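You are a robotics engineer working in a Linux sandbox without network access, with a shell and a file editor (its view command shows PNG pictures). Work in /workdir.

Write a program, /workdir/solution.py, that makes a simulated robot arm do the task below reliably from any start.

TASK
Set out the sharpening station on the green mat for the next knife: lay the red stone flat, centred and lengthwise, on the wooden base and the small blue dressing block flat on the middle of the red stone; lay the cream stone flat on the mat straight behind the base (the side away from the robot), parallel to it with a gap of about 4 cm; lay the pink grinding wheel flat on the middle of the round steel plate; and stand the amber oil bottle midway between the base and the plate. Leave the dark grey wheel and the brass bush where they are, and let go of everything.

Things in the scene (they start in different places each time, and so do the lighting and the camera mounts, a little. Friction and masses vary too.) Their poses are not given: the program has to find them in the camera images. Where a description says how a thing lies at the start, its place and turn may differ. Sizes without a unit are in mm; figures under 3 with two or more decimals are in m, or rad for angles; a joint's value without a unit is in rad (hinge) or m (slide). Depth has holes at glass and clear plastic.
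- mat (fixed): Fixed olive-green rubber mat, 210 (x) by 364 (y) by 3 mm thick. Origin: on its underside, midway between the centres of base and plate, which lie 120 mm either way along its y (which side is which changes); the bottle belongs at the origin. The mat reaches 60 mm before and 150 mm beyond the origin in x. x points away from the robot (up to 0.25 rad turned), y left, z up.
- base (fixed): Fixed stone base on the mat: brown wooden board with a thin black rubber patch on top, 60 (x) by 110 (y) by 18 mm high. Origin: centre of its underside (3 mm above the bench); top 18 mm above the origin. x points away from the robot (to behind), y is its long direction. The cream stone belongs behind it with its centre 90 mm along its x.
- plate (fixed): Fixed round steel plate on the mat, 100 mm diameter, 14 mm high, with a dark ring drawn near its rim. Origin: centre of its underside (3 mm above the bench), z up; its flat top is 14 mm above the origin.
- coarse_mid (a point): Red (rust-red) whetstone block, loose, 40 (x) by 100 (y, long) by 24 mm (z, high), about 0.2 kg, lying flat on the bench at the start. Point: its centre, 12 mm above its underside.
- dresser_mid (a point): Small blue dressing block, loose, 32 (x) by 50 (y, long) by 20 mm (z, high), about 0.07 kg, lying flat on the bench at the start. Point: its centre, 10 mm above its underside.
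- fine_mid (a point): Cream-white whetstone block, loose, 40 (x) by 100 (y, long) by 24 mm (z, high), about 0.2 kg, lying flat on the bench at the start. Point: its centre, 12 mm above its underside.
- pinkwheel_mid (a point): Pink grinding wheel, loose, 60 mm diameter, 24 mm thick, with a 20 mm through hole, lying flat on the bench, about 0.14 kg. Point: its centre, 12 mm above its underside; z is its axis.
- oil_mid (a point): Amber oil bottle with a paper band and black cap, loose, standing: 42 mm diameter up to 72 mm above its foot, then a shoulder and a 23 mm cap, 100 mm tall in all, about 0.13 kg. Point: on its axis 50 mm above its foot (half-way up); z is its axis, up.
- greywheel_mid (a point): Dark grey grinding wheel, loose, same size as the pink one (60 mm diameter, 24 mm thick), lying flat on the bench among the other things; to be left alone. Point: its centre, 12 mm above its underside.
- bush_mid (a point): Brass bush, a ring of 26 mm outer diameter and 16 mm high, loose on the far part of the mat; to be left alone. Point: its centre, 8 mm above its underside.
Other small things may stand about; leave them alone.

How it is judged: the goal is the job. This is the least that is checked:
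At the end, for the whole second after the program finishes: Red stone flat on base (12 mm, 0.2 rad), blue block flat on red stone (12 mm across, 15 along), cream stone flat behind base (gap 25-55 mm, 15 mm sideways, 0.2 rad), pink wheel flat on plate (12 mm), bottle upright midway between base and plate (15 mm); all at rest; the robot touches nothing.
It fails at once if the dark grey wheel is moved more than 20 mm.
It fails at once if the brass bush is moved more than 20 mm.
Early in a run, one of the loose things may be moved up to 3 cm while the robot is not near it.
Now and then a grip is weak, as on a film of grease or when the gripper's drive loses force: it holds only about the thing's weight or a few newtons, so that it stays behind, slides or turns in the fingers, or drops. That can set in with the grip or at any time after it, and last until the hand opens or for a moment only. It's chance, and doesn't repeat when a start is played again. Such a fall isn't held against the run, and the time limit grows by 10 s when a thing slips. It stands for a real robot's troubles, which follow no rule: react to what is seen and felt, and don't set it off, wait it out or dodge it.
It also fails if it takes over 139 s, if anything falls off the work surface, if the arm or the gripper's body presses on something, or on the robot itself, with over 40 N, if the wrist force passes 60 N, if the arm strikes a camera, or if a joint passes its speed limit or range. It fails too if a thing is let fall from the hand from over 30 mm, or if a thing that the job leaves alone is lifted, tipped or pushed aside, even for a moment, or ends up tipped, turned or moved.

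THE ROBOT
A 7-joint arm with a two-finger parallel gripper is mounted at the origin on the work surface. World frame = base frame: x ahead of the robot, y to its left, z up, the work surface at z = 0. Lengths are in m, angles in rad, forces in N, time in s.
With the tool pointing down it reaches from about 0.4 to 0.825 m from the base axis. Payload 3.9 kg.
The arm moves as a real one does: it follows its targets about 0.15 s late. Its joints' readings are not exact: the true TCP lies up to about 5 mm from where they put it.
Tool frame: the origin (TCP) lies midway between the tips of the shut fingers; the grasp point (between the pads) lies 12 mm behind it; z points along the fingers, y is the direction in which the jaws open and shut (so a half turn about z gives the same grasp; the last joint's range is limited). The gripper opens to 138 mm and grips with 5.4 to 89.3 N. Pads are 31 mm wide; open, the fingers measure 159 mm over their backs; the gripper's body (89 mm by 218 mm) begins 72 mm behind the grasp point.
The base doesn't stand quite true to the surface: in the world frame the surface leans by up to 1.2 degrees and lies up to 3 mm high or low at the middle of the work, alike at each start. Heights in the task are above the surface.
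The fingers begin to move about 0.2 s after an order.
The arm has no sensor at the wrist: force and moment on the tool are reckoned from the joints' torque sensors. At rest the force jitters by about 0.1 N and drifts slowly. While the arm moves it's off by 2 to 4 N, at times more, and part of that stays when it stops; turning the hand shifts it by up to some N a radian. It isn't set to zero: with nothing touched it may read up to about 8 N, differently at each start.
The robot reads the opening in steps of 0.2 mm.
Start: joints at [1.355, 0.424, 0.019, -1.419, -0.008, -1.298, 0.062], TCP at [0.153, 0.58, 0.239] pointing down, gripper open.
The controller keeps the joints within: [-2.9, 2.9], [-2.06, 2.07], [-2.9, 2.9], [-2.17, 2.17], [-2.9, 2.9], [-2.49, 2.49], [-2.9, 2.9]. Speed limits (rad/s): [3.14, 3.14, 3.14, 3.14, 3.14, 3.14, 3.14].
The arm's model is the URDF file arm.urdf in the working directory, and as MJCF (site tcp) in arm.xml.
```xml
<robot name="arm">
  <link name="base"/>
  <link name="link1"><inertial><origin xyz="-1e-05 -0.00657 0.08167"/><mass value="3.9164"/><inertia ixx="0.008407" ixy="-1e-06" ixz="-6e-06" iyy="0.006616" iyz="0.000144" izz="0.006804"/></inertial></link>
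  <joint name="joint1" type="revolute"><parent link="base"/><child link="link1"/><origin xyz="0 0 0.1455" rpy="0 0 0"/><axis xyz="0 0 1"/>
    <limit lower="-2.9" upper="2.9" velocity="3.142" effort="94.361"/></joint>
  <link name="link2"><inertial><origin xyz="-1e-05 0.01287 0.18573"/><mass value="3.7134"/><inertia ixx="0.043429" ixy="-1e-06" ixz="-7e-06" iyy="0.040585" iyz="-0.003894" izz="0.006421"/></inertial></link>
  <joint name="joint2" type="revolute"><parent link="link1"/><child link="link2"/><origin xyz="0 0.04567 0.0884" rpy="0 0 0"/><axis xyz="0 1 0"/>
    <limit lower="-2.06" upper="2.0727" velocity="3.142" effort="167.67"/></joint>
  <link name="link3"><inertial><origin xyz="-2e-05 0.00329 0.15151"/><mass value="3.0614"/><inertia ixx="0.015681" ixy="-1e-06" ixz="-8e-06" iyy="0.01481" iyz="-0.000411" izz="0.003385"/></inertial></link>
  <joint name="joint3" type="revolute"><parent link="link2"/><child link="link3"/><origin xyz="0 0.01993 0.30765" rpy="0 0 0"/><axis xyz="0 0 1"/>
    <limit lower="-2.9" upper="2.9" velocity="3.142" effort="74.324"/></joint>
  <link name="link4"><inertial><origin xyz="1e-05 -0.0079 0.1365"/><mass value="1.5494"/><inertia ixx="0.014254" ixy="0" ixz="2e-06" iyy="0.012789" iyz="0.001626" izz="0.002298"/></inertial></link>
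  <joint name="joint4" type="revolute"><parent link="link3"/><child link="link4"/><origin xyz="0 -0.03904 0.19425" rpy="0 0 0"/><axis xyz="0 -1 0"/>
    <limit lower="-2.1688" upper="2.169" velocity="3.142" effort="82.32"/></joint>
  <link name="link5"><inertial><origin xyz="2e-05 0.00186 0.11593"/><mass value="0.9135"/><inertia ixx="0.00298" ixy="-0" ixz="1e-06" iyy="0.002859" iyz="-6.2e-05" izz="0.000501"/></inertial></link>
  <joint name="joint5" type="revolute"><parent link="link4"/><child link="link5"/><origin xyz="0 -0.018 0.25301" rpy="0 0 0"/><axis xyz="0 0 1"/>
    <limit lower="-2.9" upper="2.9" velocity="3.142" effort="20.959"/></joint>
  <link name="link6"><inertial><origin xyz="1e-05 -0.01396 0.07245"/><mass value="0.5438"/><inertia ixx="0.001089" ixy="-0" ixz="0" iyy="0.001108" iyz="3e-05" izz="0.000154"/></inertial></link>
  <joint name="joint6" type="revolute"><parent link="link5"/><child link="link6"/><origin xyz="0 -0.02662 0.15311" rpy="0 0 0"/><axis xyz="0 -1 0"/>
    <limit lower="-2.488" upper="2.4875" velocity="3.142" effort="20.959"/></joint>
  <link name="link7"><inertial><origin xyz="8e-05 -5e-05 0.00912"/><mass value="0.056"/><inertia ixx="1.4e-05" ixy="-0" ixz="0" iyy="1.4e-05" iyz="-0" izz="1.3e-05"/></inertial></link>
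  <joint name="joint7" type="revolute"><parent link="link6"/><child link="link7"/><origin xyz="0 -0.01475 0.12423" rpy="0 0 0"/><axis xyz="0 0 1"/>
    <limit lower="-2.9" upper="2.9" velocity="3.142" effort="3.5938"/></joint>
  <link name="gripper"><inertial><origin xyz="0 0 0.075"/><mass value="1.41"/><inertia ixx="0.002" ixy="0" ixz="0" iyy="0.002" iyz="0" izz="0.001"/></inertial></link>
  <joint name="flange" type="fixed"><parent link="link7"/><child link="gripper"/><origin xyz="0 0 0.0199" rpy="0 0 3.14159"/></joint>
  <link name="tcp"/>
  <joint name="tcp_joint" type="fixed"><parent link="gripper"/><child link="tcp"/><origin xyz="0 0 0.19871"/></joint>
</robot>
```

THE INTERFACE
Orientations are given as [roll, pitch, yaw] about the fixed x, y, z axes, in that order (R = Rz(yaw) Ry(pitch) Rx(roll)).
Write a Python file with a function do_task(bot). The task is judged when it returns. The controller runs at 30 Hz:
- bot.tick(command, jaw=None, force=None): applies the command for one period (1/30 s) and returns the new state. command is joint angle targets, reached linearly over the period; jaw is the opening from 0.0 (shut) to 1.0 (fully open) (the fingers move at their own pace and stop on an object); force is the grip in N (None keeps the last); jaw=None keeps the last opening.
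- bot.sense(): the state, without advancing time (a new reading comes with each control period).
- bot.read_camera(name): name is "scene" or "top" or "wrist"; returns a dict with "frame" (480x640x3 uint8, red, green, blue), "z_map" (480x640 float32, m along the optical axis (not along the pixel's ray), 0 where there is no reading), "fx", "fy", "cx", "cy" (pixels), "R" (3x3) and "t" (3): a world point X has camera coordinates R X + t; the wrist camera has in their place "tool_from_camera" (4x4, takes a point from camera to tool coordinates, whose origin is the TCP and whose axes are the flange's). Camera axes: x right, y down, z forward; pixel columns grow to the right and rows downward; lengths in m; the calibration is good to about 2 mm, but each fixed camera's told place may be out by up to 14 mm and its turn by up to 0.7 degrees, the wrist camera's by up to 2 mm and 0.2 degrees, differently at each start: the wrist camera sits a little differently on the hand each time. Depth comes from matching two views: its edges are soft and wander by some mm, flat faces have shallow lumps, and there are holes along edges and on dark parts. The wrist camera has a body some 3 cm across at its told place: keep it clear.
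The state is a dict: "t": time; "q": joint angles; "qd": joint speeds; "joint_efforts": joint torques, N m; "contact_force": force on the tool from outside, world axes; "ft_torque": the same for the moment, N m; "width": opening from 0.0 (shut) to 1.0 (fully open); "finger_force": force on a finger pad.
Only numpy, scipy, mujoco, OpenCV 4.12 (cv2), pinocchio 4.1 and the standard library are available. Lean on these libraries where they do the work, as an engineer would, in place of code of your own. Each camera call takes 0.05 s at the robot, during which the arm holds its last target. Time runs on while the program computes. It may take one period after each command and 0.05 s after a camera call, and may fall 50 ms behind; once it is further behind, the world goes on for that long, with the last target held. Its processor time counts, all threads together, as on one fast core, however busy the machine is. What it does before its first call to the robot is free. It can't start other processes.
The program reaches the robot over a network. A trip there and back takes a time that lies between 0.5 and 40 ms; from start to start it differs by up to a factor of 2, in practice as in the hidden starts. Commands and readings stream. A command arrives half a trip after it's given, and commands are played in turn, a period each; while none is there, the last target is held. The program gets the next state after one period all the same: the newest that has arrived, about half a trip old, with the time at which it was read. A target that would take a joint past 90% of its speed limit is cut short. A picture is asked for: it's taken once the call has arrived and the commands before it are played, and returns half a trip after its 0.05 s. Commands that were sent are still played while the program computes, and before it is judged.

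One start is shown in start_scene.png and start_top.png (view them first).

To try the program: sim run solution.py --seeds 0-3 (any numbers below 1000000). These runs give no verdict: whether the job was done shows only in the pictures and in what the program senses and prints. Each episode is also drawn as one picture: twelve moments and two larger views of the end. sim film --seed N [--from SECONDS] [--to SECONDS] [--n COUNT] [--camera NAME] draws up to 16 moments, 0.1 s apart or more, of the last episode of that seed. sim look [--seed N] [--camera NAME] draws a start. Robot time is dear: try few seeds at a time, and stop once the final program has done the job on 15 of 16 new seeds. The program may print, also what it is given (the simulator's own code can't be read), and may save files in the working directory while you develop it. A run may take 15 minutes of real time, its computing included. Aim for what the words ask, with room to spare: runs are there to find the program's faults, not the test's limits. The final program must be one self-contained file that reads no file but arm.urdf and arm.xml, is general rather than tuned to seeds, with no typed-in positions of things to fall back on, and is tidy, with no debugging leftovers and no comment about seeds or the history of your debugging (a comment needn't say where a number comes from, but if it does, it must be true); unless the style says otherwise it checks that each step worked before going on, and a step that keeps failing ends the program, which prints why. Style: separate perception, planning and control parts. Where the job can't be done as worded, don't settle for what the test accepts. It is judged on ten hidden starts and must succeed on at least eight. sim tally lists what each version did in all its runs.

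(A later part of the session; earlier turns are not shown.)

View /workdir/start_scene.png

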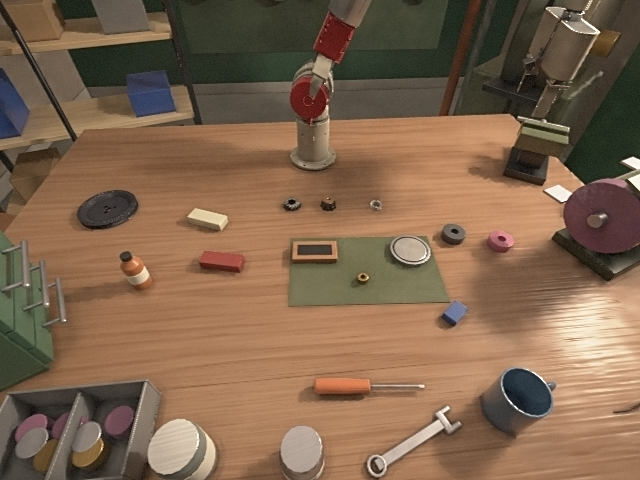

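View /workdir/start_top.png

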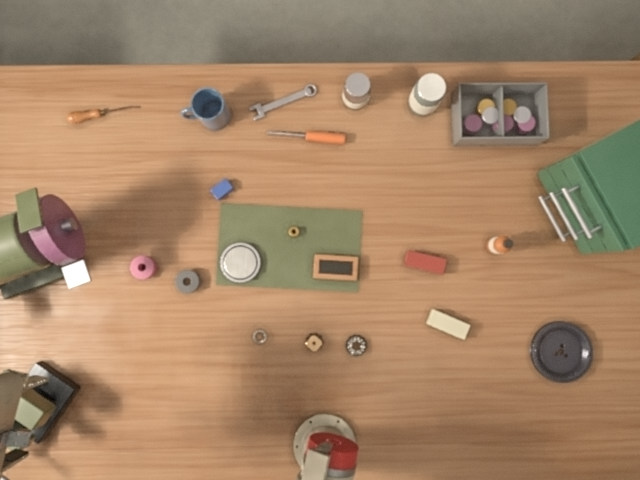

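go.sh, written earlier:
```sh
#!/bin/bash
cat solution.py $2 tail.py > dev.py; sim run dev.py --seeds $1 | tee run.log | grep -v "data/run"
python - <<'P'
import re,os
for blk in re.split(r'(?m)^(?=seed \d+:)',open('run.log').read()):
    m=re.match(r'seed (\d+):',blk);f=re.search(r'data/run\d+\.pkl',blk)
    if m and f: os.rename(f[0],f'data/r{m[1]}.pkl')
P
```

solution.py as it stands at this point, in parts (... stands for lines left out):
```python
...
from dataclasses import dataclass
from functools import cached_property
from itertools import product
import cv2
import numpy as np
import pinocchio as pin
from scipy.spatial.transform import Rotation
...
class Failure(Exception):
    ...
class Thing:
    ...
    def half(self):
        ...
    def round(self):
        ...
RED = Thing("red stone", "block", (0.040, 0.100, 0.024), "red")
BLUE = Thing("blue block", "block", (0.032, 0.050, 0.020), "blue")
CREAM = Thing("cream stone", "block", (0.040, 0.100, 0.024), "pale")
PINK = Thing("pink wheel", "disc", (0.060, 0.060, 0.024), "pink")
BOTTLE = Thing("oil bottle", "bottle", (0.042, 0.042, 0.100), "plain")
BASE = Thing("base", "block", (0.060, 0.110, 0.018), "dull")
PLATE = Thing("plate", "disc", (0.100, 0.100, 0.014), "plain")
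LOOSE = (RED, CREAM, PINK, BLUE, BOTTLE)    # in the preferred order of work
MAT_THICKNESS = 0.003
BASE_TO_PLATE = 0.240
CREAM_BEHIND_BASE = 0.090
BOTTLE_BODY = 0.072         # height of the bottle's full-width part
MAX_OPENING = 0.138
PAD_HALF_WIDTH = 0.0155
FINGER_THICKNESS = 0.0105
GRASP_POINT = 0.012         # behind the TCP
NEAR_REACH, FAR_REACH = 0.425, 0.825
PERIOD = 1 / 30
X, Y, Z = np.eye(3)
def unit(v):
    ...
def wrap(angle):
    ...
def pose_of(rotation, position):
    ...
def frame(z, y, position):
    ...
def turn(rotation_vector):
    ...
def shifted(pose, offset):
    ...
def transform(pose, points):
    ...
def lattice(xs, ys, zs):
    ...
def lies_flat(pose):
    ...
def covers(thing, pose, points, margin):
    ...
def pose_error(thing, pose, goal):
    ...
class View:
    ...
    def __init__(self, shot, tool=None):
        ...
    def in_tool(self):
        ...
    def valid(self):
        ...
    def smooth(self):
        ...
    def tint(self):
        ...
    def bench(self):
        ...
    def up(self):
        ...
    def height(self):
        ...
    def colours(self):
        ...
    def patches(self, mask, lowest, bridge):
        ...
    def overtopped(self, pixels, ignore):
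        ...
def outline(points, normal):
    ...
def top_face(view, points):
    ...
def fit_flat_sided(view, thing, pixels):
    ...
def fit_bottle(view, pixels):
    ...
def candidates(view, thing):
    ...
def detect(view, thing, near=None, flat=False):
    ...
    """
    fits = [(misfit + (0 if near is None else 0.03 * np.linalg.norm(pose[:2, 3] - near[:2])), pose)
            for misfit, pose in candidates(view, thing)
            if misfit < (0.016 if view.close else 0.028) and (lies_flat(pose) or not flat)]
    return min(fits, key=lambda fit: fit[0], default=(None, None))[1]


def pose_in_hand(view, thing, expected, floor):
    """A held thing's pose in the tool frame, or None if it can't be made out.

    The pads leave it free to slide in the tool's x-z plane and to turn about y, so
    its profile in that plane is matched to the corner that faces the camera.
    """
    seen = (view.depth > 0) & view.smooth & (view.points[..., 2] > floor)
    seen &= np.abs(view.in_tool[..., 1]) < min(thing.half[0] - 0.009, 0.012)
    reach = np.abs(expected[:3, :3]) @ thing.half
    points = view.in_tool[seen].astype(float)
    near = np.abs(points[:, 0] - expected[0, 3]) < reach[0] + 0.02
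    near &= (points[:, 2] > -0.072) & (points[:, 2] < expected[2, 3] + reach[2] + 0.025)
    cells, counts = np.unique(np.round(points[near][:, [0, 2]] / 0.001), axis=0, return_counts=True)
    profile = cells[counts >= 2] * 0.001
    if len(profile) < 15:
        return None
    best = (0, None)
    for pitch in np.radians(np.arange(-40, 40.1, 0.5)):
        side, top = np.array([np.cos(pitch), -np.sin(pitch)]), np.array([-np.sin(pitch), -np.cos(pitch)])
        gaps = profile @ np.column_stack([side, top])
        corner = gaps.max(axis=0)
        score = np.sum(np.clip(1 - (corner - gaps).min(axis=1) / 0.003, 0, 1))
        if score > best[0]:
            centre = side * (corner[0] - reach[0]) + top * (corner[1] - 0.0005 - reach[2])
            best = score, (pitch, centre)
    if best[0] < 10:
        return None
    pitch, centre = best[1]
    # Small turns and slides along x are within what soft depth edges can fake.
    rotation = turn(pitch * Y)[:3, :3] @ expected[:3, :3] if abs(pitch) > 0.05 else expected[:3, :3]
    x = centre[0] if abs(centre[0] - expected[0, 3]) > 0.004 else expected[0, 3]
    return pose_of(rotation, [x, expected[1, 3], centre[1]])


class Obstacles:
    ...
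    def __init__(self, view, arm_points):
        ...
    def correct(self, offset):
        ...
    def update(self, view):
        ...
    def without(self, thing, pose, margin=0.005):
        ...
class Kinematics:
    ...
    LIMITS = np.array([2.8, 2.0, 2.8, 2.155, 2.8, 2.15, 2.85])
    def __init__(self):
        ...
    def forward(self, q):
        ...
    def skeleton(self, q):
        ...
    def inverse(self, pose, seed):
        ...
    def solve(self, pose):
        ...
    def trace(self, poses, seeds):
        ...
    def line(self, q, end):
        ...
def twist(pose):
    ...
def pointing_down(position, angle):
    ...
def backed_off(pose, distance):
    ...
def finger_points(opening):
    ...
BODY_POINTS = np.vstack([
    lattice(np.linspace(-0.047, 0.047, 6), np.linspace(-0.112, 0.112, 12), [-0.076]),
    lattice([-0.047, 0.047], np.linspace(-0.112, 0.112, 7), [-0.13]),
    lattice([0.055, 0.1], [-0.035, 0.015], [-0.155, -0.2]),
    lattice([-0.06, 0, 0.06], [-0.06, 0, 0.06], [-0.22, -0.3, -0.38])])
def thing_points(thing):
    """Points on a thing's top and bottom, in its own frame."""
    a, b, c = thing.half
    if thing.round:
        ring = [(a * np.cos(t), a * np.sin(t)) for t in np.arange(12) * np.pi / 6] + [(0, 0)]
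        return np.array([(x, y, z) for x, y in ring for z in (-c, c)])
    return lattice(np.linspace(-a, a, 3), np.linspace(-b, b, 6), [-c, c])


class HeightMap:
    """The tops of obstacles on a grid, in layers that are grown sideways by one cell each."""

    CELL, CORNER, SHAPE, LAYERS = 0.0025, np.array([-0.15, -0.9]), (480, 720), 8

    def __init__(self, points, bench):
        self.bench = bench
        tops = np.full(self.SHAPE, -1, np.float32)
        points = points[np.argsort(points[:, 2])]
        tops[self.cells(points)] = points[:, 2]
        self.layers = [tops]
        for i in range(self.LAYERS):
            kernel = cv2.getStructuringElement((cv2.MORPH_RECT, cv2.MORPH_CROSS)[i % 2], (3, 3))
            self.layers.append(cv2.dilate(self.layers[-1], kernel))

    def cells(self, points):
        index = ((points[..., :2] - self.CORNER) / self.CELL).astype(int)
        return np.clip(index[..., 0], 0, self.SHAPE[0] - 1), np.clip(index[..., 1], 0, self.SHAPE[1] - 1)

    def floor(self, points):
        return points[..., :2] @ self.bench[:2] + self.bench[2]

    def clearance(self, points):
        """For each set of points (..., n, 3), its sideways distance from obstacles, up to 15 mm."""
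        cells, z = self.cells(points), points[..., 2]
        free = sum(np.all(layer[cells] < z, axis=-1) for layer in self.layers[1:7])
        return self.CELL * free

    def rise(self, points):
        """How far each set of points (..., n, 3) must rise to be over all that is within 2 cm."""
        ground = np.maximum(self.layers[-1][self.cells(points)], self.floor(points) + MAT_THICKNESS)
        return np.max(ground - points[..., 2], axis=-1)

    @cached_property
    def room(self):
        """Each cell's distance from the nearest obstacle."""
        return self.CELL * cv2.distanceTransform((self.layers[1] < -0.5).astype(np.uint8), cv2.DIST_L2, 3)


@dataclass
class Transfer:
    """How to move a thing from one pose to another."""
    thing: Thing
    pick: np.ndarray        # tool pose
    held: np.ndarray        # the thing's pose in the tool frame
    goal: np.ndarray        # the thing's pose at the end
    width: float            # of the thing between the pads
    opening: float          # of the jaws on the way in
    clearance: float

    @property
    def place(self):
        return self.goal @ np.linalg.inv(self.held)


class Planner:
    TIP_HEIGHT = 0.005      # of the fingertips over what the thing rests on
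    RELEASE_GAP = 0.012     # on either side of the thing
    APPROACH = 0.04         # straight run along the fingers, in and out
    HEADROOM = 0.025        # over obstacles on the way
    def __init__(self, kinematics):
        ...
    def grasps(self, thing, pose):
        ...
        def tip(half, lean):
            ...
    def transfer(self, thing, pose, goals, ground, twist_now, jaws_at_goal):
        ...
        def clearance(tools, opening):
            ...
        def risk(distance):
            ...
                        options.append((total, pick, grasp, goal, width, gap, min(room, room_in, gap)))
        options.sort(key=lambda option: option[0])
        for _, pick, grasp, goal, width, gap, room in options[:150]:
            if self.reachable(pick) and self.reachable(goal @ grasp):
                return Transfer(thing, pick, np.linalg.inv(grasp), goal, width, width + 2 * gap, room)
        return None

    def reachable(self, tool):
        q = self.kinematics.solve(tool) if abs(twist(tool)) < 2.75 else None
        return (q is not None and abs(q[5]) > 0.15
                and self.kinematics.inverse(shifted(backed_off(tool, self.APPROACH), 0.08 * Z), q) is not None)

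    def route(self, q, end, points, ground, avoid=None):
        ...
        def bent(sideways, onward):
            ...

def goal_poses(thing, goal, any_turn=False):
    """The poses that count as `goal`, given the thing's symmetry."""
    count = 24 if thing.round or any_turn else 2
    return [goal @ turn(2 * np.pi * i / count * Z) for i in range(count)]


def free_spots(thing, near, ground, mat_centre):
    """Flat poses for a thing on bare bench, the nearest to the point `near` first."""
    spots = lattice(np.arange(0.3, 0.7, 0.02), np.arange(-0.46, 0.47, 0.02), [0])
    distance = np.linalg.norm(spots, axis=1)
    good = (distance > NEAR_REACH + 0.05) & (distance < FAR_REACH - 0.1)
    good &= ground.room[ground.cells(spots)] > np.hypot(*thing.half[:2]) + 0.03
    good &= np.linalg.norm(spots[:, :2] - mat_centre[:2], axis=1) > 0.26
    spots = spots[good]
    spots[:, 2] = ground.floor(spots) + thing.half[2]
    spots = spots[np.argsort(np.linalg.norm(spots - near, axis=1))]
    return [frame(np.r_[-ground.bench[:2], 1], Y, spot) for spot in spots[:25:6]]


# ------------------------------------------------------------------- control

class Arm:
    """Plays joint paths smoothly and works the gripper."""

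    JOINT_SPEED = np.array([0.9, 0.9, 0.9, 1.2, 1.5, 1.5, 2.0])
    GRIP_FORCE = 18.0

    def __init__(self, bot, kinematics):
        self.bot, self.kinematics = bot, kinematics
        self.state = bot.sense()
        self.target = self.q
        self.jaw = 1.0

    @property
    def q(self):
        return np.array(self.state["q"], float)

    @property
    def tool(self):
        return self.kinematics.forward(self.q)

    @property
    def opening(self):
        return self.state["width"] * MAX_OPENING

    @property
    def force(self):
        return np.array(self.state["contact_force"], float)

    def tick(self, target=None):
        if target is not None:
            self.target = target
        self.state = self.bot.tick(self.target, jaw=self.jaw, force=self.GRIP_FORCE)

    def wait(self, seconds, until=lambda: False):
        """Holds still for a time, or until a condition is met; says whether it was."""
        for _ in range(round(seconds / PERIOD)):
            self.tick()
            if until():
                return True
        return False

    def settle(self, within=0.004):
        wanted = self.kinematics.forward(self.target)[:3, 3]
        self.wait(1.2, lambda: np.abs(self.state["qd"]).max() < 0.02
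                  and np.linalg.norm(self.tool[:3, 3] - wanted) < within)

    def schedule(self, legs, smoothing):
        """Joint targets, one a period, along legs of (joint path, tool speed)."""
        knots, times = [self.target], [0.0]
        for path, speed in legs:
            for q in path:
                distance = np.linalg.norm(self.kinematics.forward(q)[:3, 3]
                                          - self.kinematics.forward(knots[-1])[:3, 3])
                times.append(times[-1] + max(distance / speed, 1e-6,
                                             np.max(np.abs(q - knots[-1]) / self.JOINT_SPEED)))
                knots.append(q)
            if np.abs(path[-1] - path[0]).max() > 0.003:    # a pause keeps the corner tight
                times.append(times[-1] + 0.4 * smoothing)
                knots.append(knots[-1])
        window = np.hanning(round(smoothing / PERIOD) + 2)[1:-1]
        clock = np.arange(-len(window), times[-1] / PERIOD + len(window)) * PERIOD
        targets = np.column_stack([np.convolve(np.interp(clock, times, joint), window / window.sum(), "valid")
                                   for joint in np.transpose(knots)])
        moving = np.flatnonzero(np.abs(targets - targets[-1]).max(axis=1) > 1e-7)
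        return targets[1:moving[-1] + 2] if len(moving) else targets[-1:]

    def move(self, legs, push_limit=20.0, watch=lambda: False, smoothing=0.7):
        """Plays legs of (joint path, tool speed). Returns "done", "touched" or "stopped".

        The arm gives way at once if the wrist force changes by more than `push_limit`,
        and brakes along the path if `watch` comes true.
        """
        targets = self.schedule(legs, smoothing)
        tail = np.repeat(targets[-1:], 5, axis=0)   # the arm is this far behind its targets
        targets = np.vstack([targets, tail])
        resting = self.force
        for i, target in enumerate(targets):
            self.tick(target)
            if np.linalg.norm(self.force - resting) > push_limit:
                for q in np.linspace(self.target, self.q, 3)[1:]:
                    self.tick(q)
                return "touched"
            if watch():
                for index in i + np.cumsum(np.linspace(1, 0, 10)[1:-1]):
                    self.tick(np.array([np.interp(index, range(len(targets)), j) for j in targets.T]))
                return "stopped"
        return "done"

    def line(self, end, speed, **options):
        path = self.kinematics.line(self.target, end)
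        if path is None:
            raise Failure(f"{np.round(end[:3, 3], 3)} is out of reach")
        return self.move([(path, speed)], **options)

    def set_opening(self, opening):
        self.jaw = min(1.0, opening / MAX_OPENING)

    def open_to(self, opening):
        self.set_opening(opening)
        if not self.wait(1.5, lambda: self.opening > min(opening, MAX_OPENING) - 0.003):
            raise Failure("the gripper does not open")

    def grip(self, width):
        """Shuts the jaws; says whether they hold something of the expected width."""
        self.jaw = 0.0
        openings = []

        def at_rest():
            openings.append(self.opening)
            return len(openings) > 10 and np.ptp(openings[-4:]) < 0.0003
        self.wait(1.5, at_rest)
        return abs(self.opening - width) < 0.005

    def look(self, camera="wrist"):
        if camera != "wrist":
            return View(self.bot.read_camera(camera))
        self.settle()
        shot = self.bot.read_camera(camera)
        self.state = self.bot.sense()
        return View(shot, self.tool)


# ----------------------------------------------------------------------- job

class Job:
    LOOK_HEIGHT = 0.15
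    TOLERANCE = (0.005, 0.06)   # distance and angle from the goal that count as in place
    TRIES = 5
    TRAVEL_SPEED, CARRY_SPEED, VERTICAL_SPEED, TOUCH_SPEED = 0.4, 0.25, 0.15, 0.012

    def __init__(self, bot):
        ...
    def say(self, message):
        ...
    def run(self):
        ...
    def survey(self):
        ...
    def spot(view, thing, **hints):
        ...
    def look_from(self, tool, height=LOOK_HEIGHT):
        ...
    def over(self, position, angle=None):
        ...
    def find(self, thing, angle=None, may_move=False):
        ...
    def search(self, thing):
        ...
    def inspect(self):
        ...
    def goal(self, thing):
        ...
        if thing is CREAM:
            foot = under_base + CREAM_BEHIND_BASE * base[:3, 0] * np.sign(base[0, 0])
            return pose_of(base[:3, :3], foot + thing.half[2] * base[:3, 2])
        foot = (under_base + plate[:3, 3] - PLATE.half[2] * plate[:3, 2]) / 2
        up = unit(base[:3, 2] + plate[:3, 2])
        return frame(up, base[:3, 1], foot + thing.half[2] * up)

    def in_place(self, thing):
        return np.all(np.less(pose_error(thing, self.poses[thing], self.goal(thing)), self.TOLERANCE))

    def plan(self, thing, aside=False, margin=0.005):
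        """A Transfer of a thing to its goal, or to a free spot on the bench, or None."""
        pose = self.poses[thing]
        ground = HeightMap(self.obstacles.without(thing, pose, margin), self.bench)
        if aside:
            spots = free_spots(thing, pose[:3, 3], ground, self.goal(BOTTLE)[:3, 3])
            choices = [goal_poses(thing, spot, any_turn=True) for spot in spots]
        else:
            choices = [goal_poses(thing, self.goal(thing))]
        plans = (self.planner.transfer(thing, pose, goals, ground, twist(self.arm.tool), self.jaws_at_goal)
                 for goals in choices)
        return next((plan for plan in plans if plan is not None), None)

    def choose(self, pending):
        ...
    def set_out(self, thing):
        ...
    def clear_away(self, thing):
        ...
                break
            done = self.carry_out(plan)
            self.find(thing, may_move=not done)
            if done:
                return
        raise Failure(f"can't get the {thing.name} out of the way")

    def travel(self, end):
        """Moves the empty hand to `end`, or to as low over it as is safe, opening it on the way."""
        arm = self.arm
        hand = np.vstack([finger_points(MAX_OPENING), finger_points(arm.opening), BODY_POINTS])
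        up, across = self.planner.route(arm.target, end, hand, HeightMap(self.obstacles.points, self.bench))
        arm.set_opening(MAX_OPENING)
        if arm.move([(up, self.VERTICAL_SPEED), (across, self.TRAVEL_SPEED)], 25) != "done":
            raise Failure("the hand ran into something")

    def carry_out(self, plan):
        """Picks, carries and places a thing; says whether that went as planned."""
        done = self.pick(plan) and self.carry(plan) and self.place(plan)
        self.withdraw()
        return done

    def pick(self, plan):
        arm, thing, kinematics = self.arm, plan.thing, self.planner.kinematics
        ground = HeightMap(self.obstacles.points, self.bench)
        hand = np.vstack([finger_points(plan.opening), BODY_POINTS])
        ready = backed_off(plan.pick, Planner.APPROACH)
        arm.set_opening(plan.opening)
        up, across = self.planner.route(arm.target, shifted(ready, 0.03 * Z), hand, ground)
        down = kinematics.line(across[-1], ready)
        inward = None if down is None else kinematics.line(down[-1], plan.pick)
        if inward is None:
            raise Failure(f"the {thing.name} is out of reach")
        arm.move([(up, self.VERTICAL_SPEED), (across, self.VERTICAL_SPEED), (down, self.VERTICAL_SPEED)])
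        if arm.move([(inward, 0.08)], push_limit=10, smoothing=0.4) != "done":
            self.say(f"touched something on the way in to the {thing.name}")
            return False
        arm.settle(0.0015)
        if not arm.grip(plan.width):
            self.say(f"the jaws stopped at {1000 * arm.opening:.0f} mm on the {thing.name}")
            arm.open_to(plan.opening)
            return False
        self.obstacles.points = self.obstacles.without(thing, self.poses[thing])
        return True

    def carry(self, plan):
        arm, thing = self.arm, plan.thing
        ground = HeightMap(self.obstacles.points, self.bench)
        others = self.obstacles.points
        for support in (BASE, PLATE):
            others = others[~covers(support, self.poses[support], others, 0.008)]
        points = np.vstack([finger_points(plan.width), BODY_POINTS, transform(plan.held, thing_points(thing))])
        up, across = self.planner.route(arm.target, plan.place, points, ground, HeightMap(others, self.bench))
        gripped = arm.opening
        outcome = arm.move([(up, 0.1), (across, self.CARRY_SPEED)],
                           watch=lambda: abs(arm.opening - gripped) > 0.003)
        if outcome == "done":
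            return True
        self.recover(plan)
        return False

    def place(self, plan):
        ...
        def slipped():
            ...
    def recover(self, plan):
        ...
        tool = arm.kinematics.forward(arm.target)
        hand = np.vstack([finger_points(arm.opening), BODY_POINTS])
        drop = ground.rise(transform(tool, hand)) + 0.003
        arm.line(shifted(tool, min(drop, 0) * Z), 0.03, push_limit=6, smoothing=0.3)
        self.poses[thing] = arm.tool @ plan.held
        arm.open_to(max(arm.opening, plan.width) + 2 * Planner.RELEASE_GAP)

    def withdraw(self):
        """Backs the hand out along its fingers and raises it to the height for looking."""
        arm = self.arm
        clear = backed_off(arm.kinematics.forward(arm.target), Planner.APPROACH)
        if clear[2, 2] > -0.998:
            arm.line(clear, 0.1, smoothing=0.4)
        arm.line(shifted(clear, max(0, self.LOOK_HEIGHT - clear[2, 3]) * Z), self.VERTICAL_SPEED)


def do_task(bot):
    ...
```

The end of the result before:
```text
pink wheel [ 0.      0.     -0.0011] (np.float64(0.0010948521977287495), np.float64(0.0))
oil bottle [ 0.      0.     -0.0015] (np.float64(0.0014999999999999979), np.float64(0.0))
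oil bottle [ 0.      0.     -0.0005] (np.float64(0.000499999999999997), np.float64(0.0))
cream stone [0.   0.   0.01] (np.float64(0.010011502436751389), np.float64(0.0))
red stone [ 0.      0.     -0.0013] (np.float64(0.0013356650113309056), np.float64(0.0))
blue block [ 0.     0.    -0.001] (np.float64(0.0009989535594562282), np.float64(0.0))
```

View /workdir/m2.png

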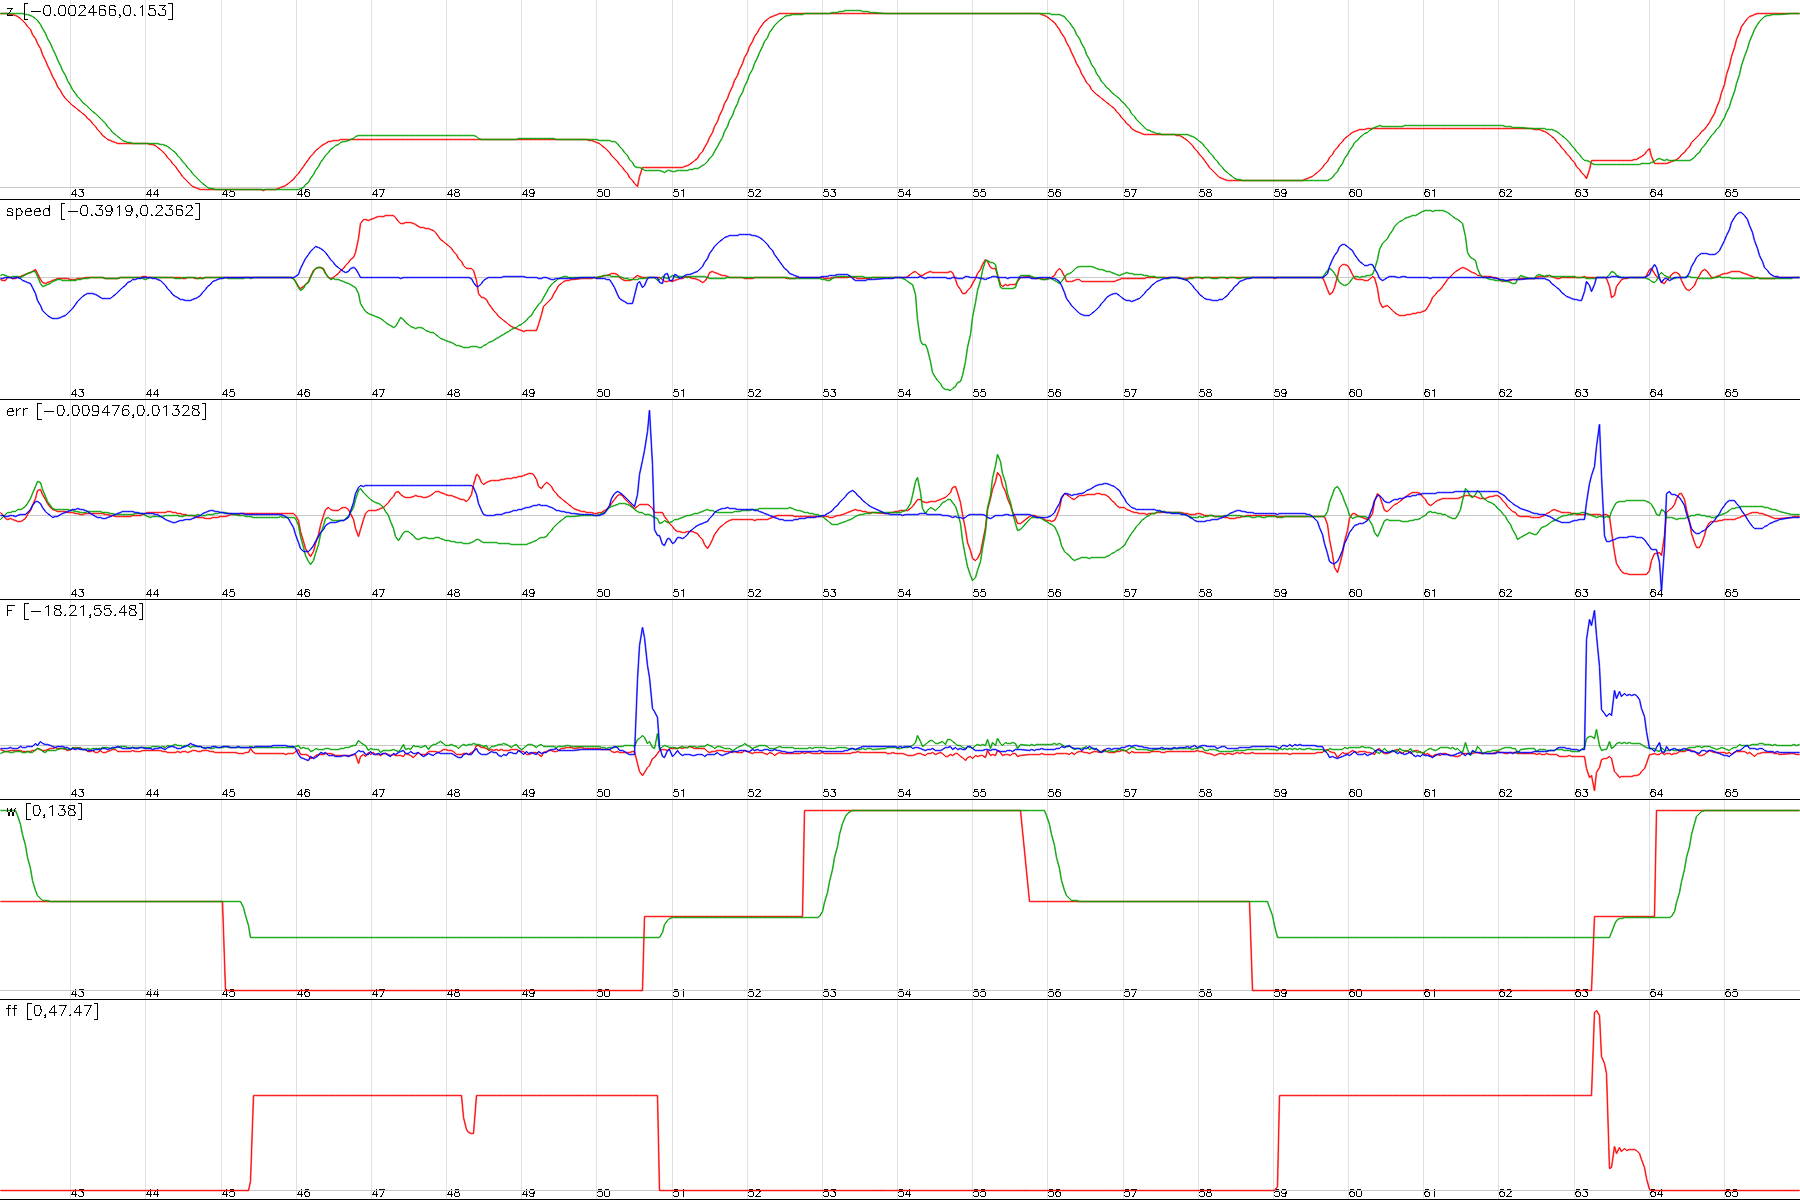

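```bash
cd /workdir; python - <<'E'
s=open('solution.py').read()
def sub(a,b,new):
    global s
    i=s.index(a);j=s.index(b,i);s=s[:i]+new+s[j:]
def rep(a,b):
    global s
    assert a in s,a
    s=s.replace(a,b)
rep("def pose_in_hand(view, thing, expected, floor):","def pose_in_hand(view, thing, expected, opening):")
rep('''    seen = (view.depth > 0) & view.smooth & (view.points[..., 2] > floor)
    seen &= np.abs(view.in_tool[..., 1]) < min(thing.half[0] - 0.009, 0.012)
    reach = np.abs(expected[:3, :3]) @ thing.half
''','''    reach = np.abs(expected[:3, :3]) @ thing.half
    underside = (view.tool @ expected)[2, 3] - reach[2]
    seen = (view.depth > 0) & view.smooth & (view.points[..., 2] > underside - 0.012)
    seen &= np.abs(view.in_tool[..., 1]) < np.clip(opening / 2 - 0.009, 0.006, 0.012)
''')
rep('''    pick: np.ndarray        # tool pose
    held: np.ndarray        # the thing's pose in the tool frame
''','''    pick: np.ndarray        # tool pose
    gripped: np.ndarray     # the thing's pose in the tool frame as the jaws shut
''')
rep('''    clearance: float

    @property
    def place(self):
''','''    clearance: float

    def __post_init__(self):
        self.held = self.gripped    # the same, as last seen

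    @property
    def aslant(self):
        return abs(self.gripped[2, 2]) < 0.99

    @property
    def place(self):
''')
sub("def free_spots","# ------------------------------------------------------------------- control",'''def free_spots(thing, pose, ground):
    """Flat poses for a thing with room around them, the nearest to `pose` first."""
    steps = np.arange(-15, 16) * 0.015
    offsets = lattice(steps, steps, [0])
    spots = pose[:3, 3] + offsets[np.argsort(np.linalg.norm(offsets, axis=1))]
    distance = np.linalg.norm(spots[:, :2], axis=1)
    good = (distance > NEAR_REACH) & (distance < FAR_REACH - 0.06)
    spots = spots[good & (ground.room[ground.cells(spots)] > thing.half[1] + 0.012)]
    spots[:, 2] = ground.floor(spots) + MAT_THICKNESS / 2 + thing.half[2]
    heading = pose[:3, 1] if abs(pose[2, 1]) < 0.9 else Y
    return [frame(np.r_[-ground.bench[:2], 1], heading, spot) for spot in spots]


''')
rep('''    def reachable(self, tool):''','''    def resting_place(self, plan, tool, ground):
        """The nearest pose in which a held thing can be set down, which may be its goal."""
        pose = tool @ plan.held
        hand = np.vstack([finger_points(plan.width + 2 * self.RELEASE_GAP), BODY_POINTS])
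        spots = [] if plan.aslant else free_spots(plan.thing, pose, ground)
        for spot in sorted([plan.goal, *spots], key=lambda spot: np.linalg.norm((spot - pose)[:2, 3])):
            place = spot @ np.linalg.inv(plan.held)
            if ground.clearance(transform(shifted(place, 0.004 * Z), hand)) > 0.007 and self.reachable(place):
                return spot
        return plan.goal

    def reachable(self, tool):''')
rep('''            spots = free_spots(thing, pose[:3, 3], ground, self.goal(BOTTLE)[:3, 3])
            choices = [goal_poses(thing, spot, any_turn=True) for spot in spots]
''','''            choices = [goal_poses(thing, spot, any_turn=True) for spot in free_spots(thing, pose, ground)[::40]]
''')
rep('''        return abs(self.opening - width) < 0.005
''','''        return abs(self.opening - width) < 0.005

    @property
    def grip_is_firm(self):
        return self.state["finger_force"] > 0.9 * self.GRIP_FORCE

    def grip_watch(self):
        """A test of whether the jaws have moved or lost force since now."""
        opening, force = self.opening, min(self.state["finger_force"], self.GRIP_FORCE)
        return lambda: abs(self.opening - opening) > 0.003 or self.state["finger_force"] < 0.9 * force
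''')
sub("    def travel(self","    def pick(self",'''    def travel(self, end):
        """Moves the empty hand to `end`, or to as low over it as is safe, opening it on the way."""
        arm = self.arm
        if np.abs(end - arm.tool)[:3, 3].max() < 0.012 and np.abs(end - arm.tool).max() < 0.1:
            return
        hand = np.vstack([finger_points(MAX_OPENING), finger_points(arm.opening), BODY_POINTS])
        up, across = self.planner.route(arm.target, end, hand, self.ground())
        if np.abs(up[-1] - up[0]).max() > 0.003:
            arm.move([(up, self.VERTICAL_SPEED)], push_limit=np.inf)
        arm.set_opening(MAX_OPENING)
        if arm.move([(across, self.TRAVEL_SPEED)], push_limit=25) != "done":
            raise Failure("the hand ran into something")

    def carry_out(self, plan):
        """Picks, carries and places a thing; says whether it was set down under control."""
        done = self.pick(plan) and self.deliver(plan)
        self.withdraw()
        return done

''')
rep('''        ground = HeightMap(self.obstacles.points, self.bench)
        hand = np.vstack([finger_points(plan.opening), BODY_POINTS])''','''        hand = np.vstack([finger_points(plan.opening), BODY_POINTS])''')
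rep("shifted(ready, 0.03 * Z), hand, ground)","shifted(ready, 0.03 * Z), hand, self.ground())")
rep('''        arm.move([(up, self.VERTICAL_SPEED), (across, self.VERTICAL_SPEED), (down, self.VERTICAL_SPEED)])
        if arm.move([(inward, 0.08)], push_limit=10, smoothing=0.4) != "done":
''','''        if (arm.move([(path, self.VERTICAL_SPEED) for path in (up, across, down)]) != "done"
                or arm.move([(inward, self.APPROACH_SPEED)], push_limit=10, smoothing=0.4) != "done"):
''')
rep('''    def in_place(self, thing):''','''    def ground(self):
        return HeightMap(self.obstacles.points, self.bench)

    def in_place(self, thing):''')
rep('''    TRAVEL_SPEED, CARRY_SPEED, VERTICAL_SPEED, TOUCH_SPEED = 0.4, 0.25, 0.15, 0.012
''','''    TRAVEL_SPEED, CARRY_SPEED, VERTICAL_SPEED = 0.4, 0.2, 0.15
    APPROACH_SPEED, TOUCH_SPEED = 0.06, 0.012
''')
sub("    def carry(self, plan):","    def withdraw(self)",'''    def deliver(self, plan):
        """Takes the held thing to its goal, checking the hold at each stop; False if it gets lost."""
        arm = self.arm
        up, _ = self.loaded_route(plan)
        arm.move([(up, 0.1)], watch=arm.grip_watch())
        for _ in range(8):
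            if not self.check_hold(plan):
                return False
            away = plan.place - arm.tool
            if np.linalg.norm(away[:2, 3]) > 0.015 or np.abs(away[:3, :3]).max() > 0.3:
                up, across = self.loaded_route(plan)
                arm.move([(up, 0.1), (across, self.CARRY_SPEED)], watch=arm.grip_watch())
            elif self.lower(plan):
                arm.open_to(plan.width + 2 * Planner.RELEASE_GAP)
                self.poses[plan.thing] = plan.goal
                return True
        raise Failure(f"can't bring the {plan.thing.name} to where it can be set down")

    def loaded_route(self, plan):
        others = self.obstacles.points
        for support in (BASE, PLATE):
            others = others[~covers(support, self.poses[support], others, 0.008)]
        load = transform(plan.held, thing_points(plan.thing))
        points = np.vstack([finger_points(plan.width), BODY_POINTS, load])
        return self.planner.route(self.arm.target, plan.place, points, self.ground(), HeightMap(others, self.bench))

    def check_hold(self, plan):
        """Says whether the thing is still in the hand, and notes how it sits there.

        If the hold is poor, the thing is sent to the nearest resting place to be gripped afresh.
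        """
        arm, thing = self.arm, plan.thing
        view = arm.look()
        self.poses[thing] = arm.tool @ plan.held
        if arm.opening < 0.008 or arm.state["finger_force"] < 0.05:
            arm.wait(0.5, lambda: arm.opening < 0.008)
        if arm.opening < 0.008:
            self.say(f"the {thing.name} slipped out of the hand")
            return False
        held = plan.gripped if plan.aslant else pose_in_hand(view, thing, plan.gripped, arm.opening)
        plan.seen = held is not None and not plan.aslant
        if held is not None:
            plan.held = held
        slide, angle = pose_error(thing, plan.held, plan.gripped)
        if held is None or slide > 0.008 or angle > 0.15 or not arm.grip_is_firm:
            self.say(f"poor hold on the {thing.name}: slid {1000 * slide:.0f} mm, turned {angle:.2f} rad, "
                     f"{arm.state['finger_force']:.0f} N on the pads" + ", not in sight" * (held is None))
            plan.goal = self.planner.resting_place(plan, arm.tool, self.ground())
        return True

    def lower(self, plan):
        """Lowers the held thing until it touches down; False if the grip changes on the way."""
        arm = self.arm
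        support = plan.goal[2, 3] - plan.thing.half[2]
        spare = transform(plan.place, finger_points(plan.width))[:, 2].min() - support - 0.001
        above = shifted(plan.place, (0.004 + max(0, -spare)) * Z)
        outcome = arm.line(above, self.APPROACH_SPEED if plan.seen else 0.03,
                           push_limit=9, watch=arm.grip_watch(), smoothing=0.5)
        if outcome == "stopped":
            return False
        if outcome == "touched":
            arm.line(shifted(arm.tool, 0.005 * Z), self.APPROACH_SPEED, push_limit=np.inf, smoothing=0.3)
        arm.settle(0.001)
        o2 = arm.line(shifted(plan.place, -min(0.004, spare) * Z), self.TOUCH_SPEED, push_limit=4.5, smoothing=0.15)
        self.say(f"{outcome} {o2} {np.round(1000 * (arm.tool - plan.place)[:3, 3], 1)} in hand {np.round(1000 * (plan.held - plan.gripped)[:3, 3], 1)}")
        return True

''')
rep("        self.held = self.gripped    # the same, as last seen\n","        self.held = self.gripped    # the same, as last seen\n        self.seen = False           # whether the last look at the hand made the thing out\n")
rep("arm.line(clear, 0.1, smoothing=0.4)","arm.line(clear, 0.1, push_limit=np.inf, smoothing=0.4)")
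rep("clear[2, 3]) * Z), self.VERTICAL_SPEED)","clear[2, 3]) * Z), self.VERTICAL_SPEED, push_limit=np.inf)")
open('solution.py','w').write(s)
E
time ./go.sh 0-3
```

```text
seed 0: stopped at 126.20 s: the program stopped with an error, or used up its computing time (126.2 s, 0.81 s of it while the program computed)
  peaks (forces smoothed over 0.04 s; joint_speed as a share of its limit): {'wrist_N': 11.63, 'joint_speed': 0.64}
  printed:
    Traceback (most recent call last):
      File "/workdir/dev.py", line 1228, in do_task
    OSError: [Errno 27] File too large
      12.4 s  the red stone slipped out of the hand
      25.3 s  done touched [ 0.2  0.3 -0. ] in hand [ 0.   0.  -0.2]
      27.5 s  the red stone is in place, within 1.2 mm and 0.004 rad
      34.9 s  the cream stone slipped out of the hand
      49.7 s  done touched [0.1 0.1 0.4] in hand [ 0.   0.  -0.5]
      52.0 s  the cream stone is in place, within 1.2 mm and 0.020 rad
      65.9 s  done touched [ 0.  -0.3 -0.2] in hand [ 0.   0.  -0.5]
      68.1 s  the pink wheel is in place, within 1.0 mm and 0.000 rad
      80.7 s  done touched [-0.1 -0.1  0.1] in hand [ 0.   0.  -0.5]
      82.8 s  the blue block is in place, within 2.1 mm and 0.027 rad
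      89.2 s  poor hold on the oil bottle: slid 9 mm, turned 0.00 rad, 18 N on the pads
      90.5 s  poor hold on the oil bottle: slid 9 mm, turned 0.00 rad, 18 N on the pads
      92.5 s  done touched [ 0.2  0.2 -1.4] in hand [-8.7  0.  -0.5]
      99.5 s  poor hold on the oil bottle: slid 9 mm, turned 0.00 rad, 18 N on the pads
     101.8 s  done touched [ 0.1  0.  -1.4] in hand [-8.7  0.  -0.5]
     113.8 s  done touched [0.  0.2 0.2] in hand [-6.6  0.  -0.6]
     122.4 s  done touched [-0.  -0.3  0. ] in hand [-5.7  0.  -0.5]
     124.5 s  the oil bottle is in place, within 4.8 mm and 0.001 rad
     126.1 s  the station is set out
seed 1: stopped at 124.07 s: the program stopped with an error, or used up its computing time (124.07 s, 0.79 s of it while the program computed)
  peaks (forces smoothed over 0.04 s; joint_speed as a share of its limit): {'wrist_N': 10.41, 'joint_speed': 0.29}
  printed:
    Traceback (most recent call last):
      File "/workdir/dev.py", line 1228, in do_task
    OSError: [Errno 27] File too large
      16.0 s  done touched [0.6 0.2 0.8] in hand [ 0.   0.  -1.2]
      18.2 s  the red stone is in place, within 2.5 mm and 0.027 rad
      37.2 s  done touched [ 0.  -0.5  0.3] in hand [ 0.   0.  -0.5]
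      39.5 s  the cream stone is in place, within 1.2 mm and 0.002 rad
      52.7 s  done touched [-0.  -0.1 -0.2] in hand [-5.7  0.  -0.5]
      59.8 s  poor hold on the pink wheel: slid 10 mm, turned 0.00 rad, 18 N on the pads
      61.6 s  done touched [ 0.6 -0.2  0.2] in hand [-10.    0.   -0.5]
      70.5 s  done touched [0.8 0.1 0.2] in hand [-5.7  0.  -0.5]
      79.3 s  done touched [ 0.2 -0.3  0.2] in hand [ 0.   0.  -0.5]
      81.6 s  the pink wheel is in place, within 1.9 mm and 0.000 rad
      95.9 s  done touched [0.4 0.1 0.8] in hand [ 0.   0.  -1.1]
      98.0 s  the blue block is in place, within 1.7 mm and 0.001 rad
     110.5 s  done touched [ 0.1 -0.   0.5] in hand [-6.7  0.   0.5]
     119.0 s  done touched [ 0.1 -0.2  0.3] in hand [ 0.   0.  -0.5]
     121.2 s  the oil bottle is in place, within 1.5 mm and 0.001 rad
     124.0 s  the station is set out
seed 2: stopped at 113.58 s: the program stopped with an error, or used up its computing time (113.58 s, 0.61 s of it while the program computed)
  peaks (forces smoothed over 0.04 s; joint_speed as a share of its limit): {'wrist_N': 14.47, 'joint_speed': 0.46}
  printed:
    Traceback (most recent call last):
      File "/workdir/dev.py", line 1228, in do_task
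    OSError: [Errno 27] File too large
      17.9 s  done touched [ 0.1 -0.1  0.2] in hand [ 0.   0.  -0.5]
      20.1 s  the red stone is in place, within 1.8 mm and 0.006 rad
      35.1 s  done done [-0.  -0.2 -3. ] in hand [ 0.   0.  -0.5]
      37.4 s  the cream stone is in place, within 2.0 mm and 0.014 rad
      51.4 s  done touched [ 0.3 -0.2 -1. ] in hand [-6.7  0.   0.5]
      60.3 s  done touched [ 0.3 -0.2 -0.1] in hand [-4.7  0.  -0.5]
      66.7 s  poor hold on the pink wheel: slid 5 mm, turned 0.00 rad, 3 N on the pads
      67.7 s  poor hold on the pink wheel: slid 15 mm, turned 0.00 rad, 3 N on the pads
      69.5 s  done done [ 3.   1.3 -2.6] in hand [15.   0.   3.5]
      72.7 s  the pink wheel is in place, within 4.6 mm and 0.001 rad
      84.8 s  done touched [0.2 0.2 0.4] in hand [ 0.   0.  -0.5]
      86.9 s  the blue block is in place, within 0.7 mm and 0.003 rad
     101.7 s  done touched [ 0.1  0.1 -0.1] in hand [-5.7  0.  -0.5]
     103.9 s  the oil bottle is in place, within 3.8 mm and 0.001 rad
     107.0 s  the red stone is not where expected
     108.2 s  the red stone is not where expected
     109.5 s  the red stone is not where expected
     110.8 s  the red stone is not where expected
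     112.1 s  the red stone is not where expected
     113.3 s  the red stone is not where expected
     113.3 s  giving up: can't get a steady view of the red stone
seed 3: stopped at 126.87 s: the program stopped with an error, or used up its computing time (126.87 s, 0.72 s of it while the program computed)
  peaks (forces smoothed over 0.04 s; joint_speed as a share of its limit): {'wrist_N': 13.2, 'joint_speed': 0.58}
  printed:
    Traceback (most recent call last):
      File "/workdir/dev.py", line 1228, in do_task
    OSError: [Errno 27] File too large
      17.3 s  done touched [0.3 0.3 1. ] in hand [ 0.   0.  -1.2]
      19.6 s  the red stone is in place, within 0.7 mm and 0.008 rad
      26.1 s  poor hold on the cream stone: slid 20 mm, turned 0.00 rad, 6 N on the pads
      28.8 s  done done [2.8 1.6 1. ] in hand [20.1  0.  -1.1]
      42.8 s  done touched [0.2 0.1 1.1] in hand [ 0.   0.  -1.2]
      45.2 s  the cream stone is in place, within 1.1 mm and 0.021 rad
      53.0 s  poor hold on the pink wheel: slid 12 mm, turned 0.00 rad, 18 N on the pads
      55.2 s  done touched [-0.   0.1 -1.3] in hand [-12.4   0.   -0.5]
      67.7 s  done touched [0.3 0.  0.7] in hand [-4.7  0.  -1.5]
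      74.8 s  poor hold on the pink wheel: slid 11 mm, turned 0.00 rad, 18 N on the pads
      76.5 s  done touched [0.1 0.1 0.1] in hand [-11.4   0.   -0.5]
      82.8 s  poor hold on the pink wheel: slid 0 mm, turned 0.00 rad, 6 N on the pads
      85.0 s  done done [ 2.7  1.1 -1.7] in hand [ 0.   0.  -0.5]
      87.3 s  the pink wheel is in place, within 4.0 mm and 0.001 rad
      99.0 s  done touched [0.3 0.1 0.9] in hand [ 0.   0.  -1.5]
     101.1 s  the blue block is in place, within 0.3 mm and 0.002 rad
     113.0 s  done touched [0.1 0.1 1.4] in hand [-6.7  0.  -1.5]
     121.6 s  done touched [0.1 0.2 1.4] in hand [ 0.   0.  -1.5]
     123.7 s  the oil bottle is in place, within 1.4 mm and 0.000 rad
     126.8 s  the station is set out
seed 0 drawn, picture: /workdir/pics/film_20_0.png
seed 1 drawn, picture: /workdir/pics/film_20_1.png
seed 2 drawn, picture: /workdir/pics/film_20_2.png
seed 3 drawn, picture: /workdir/pics/film_20_3.png
4 run

real	2m42.620s
user	0m0.043s
sys	0m0.024s
```

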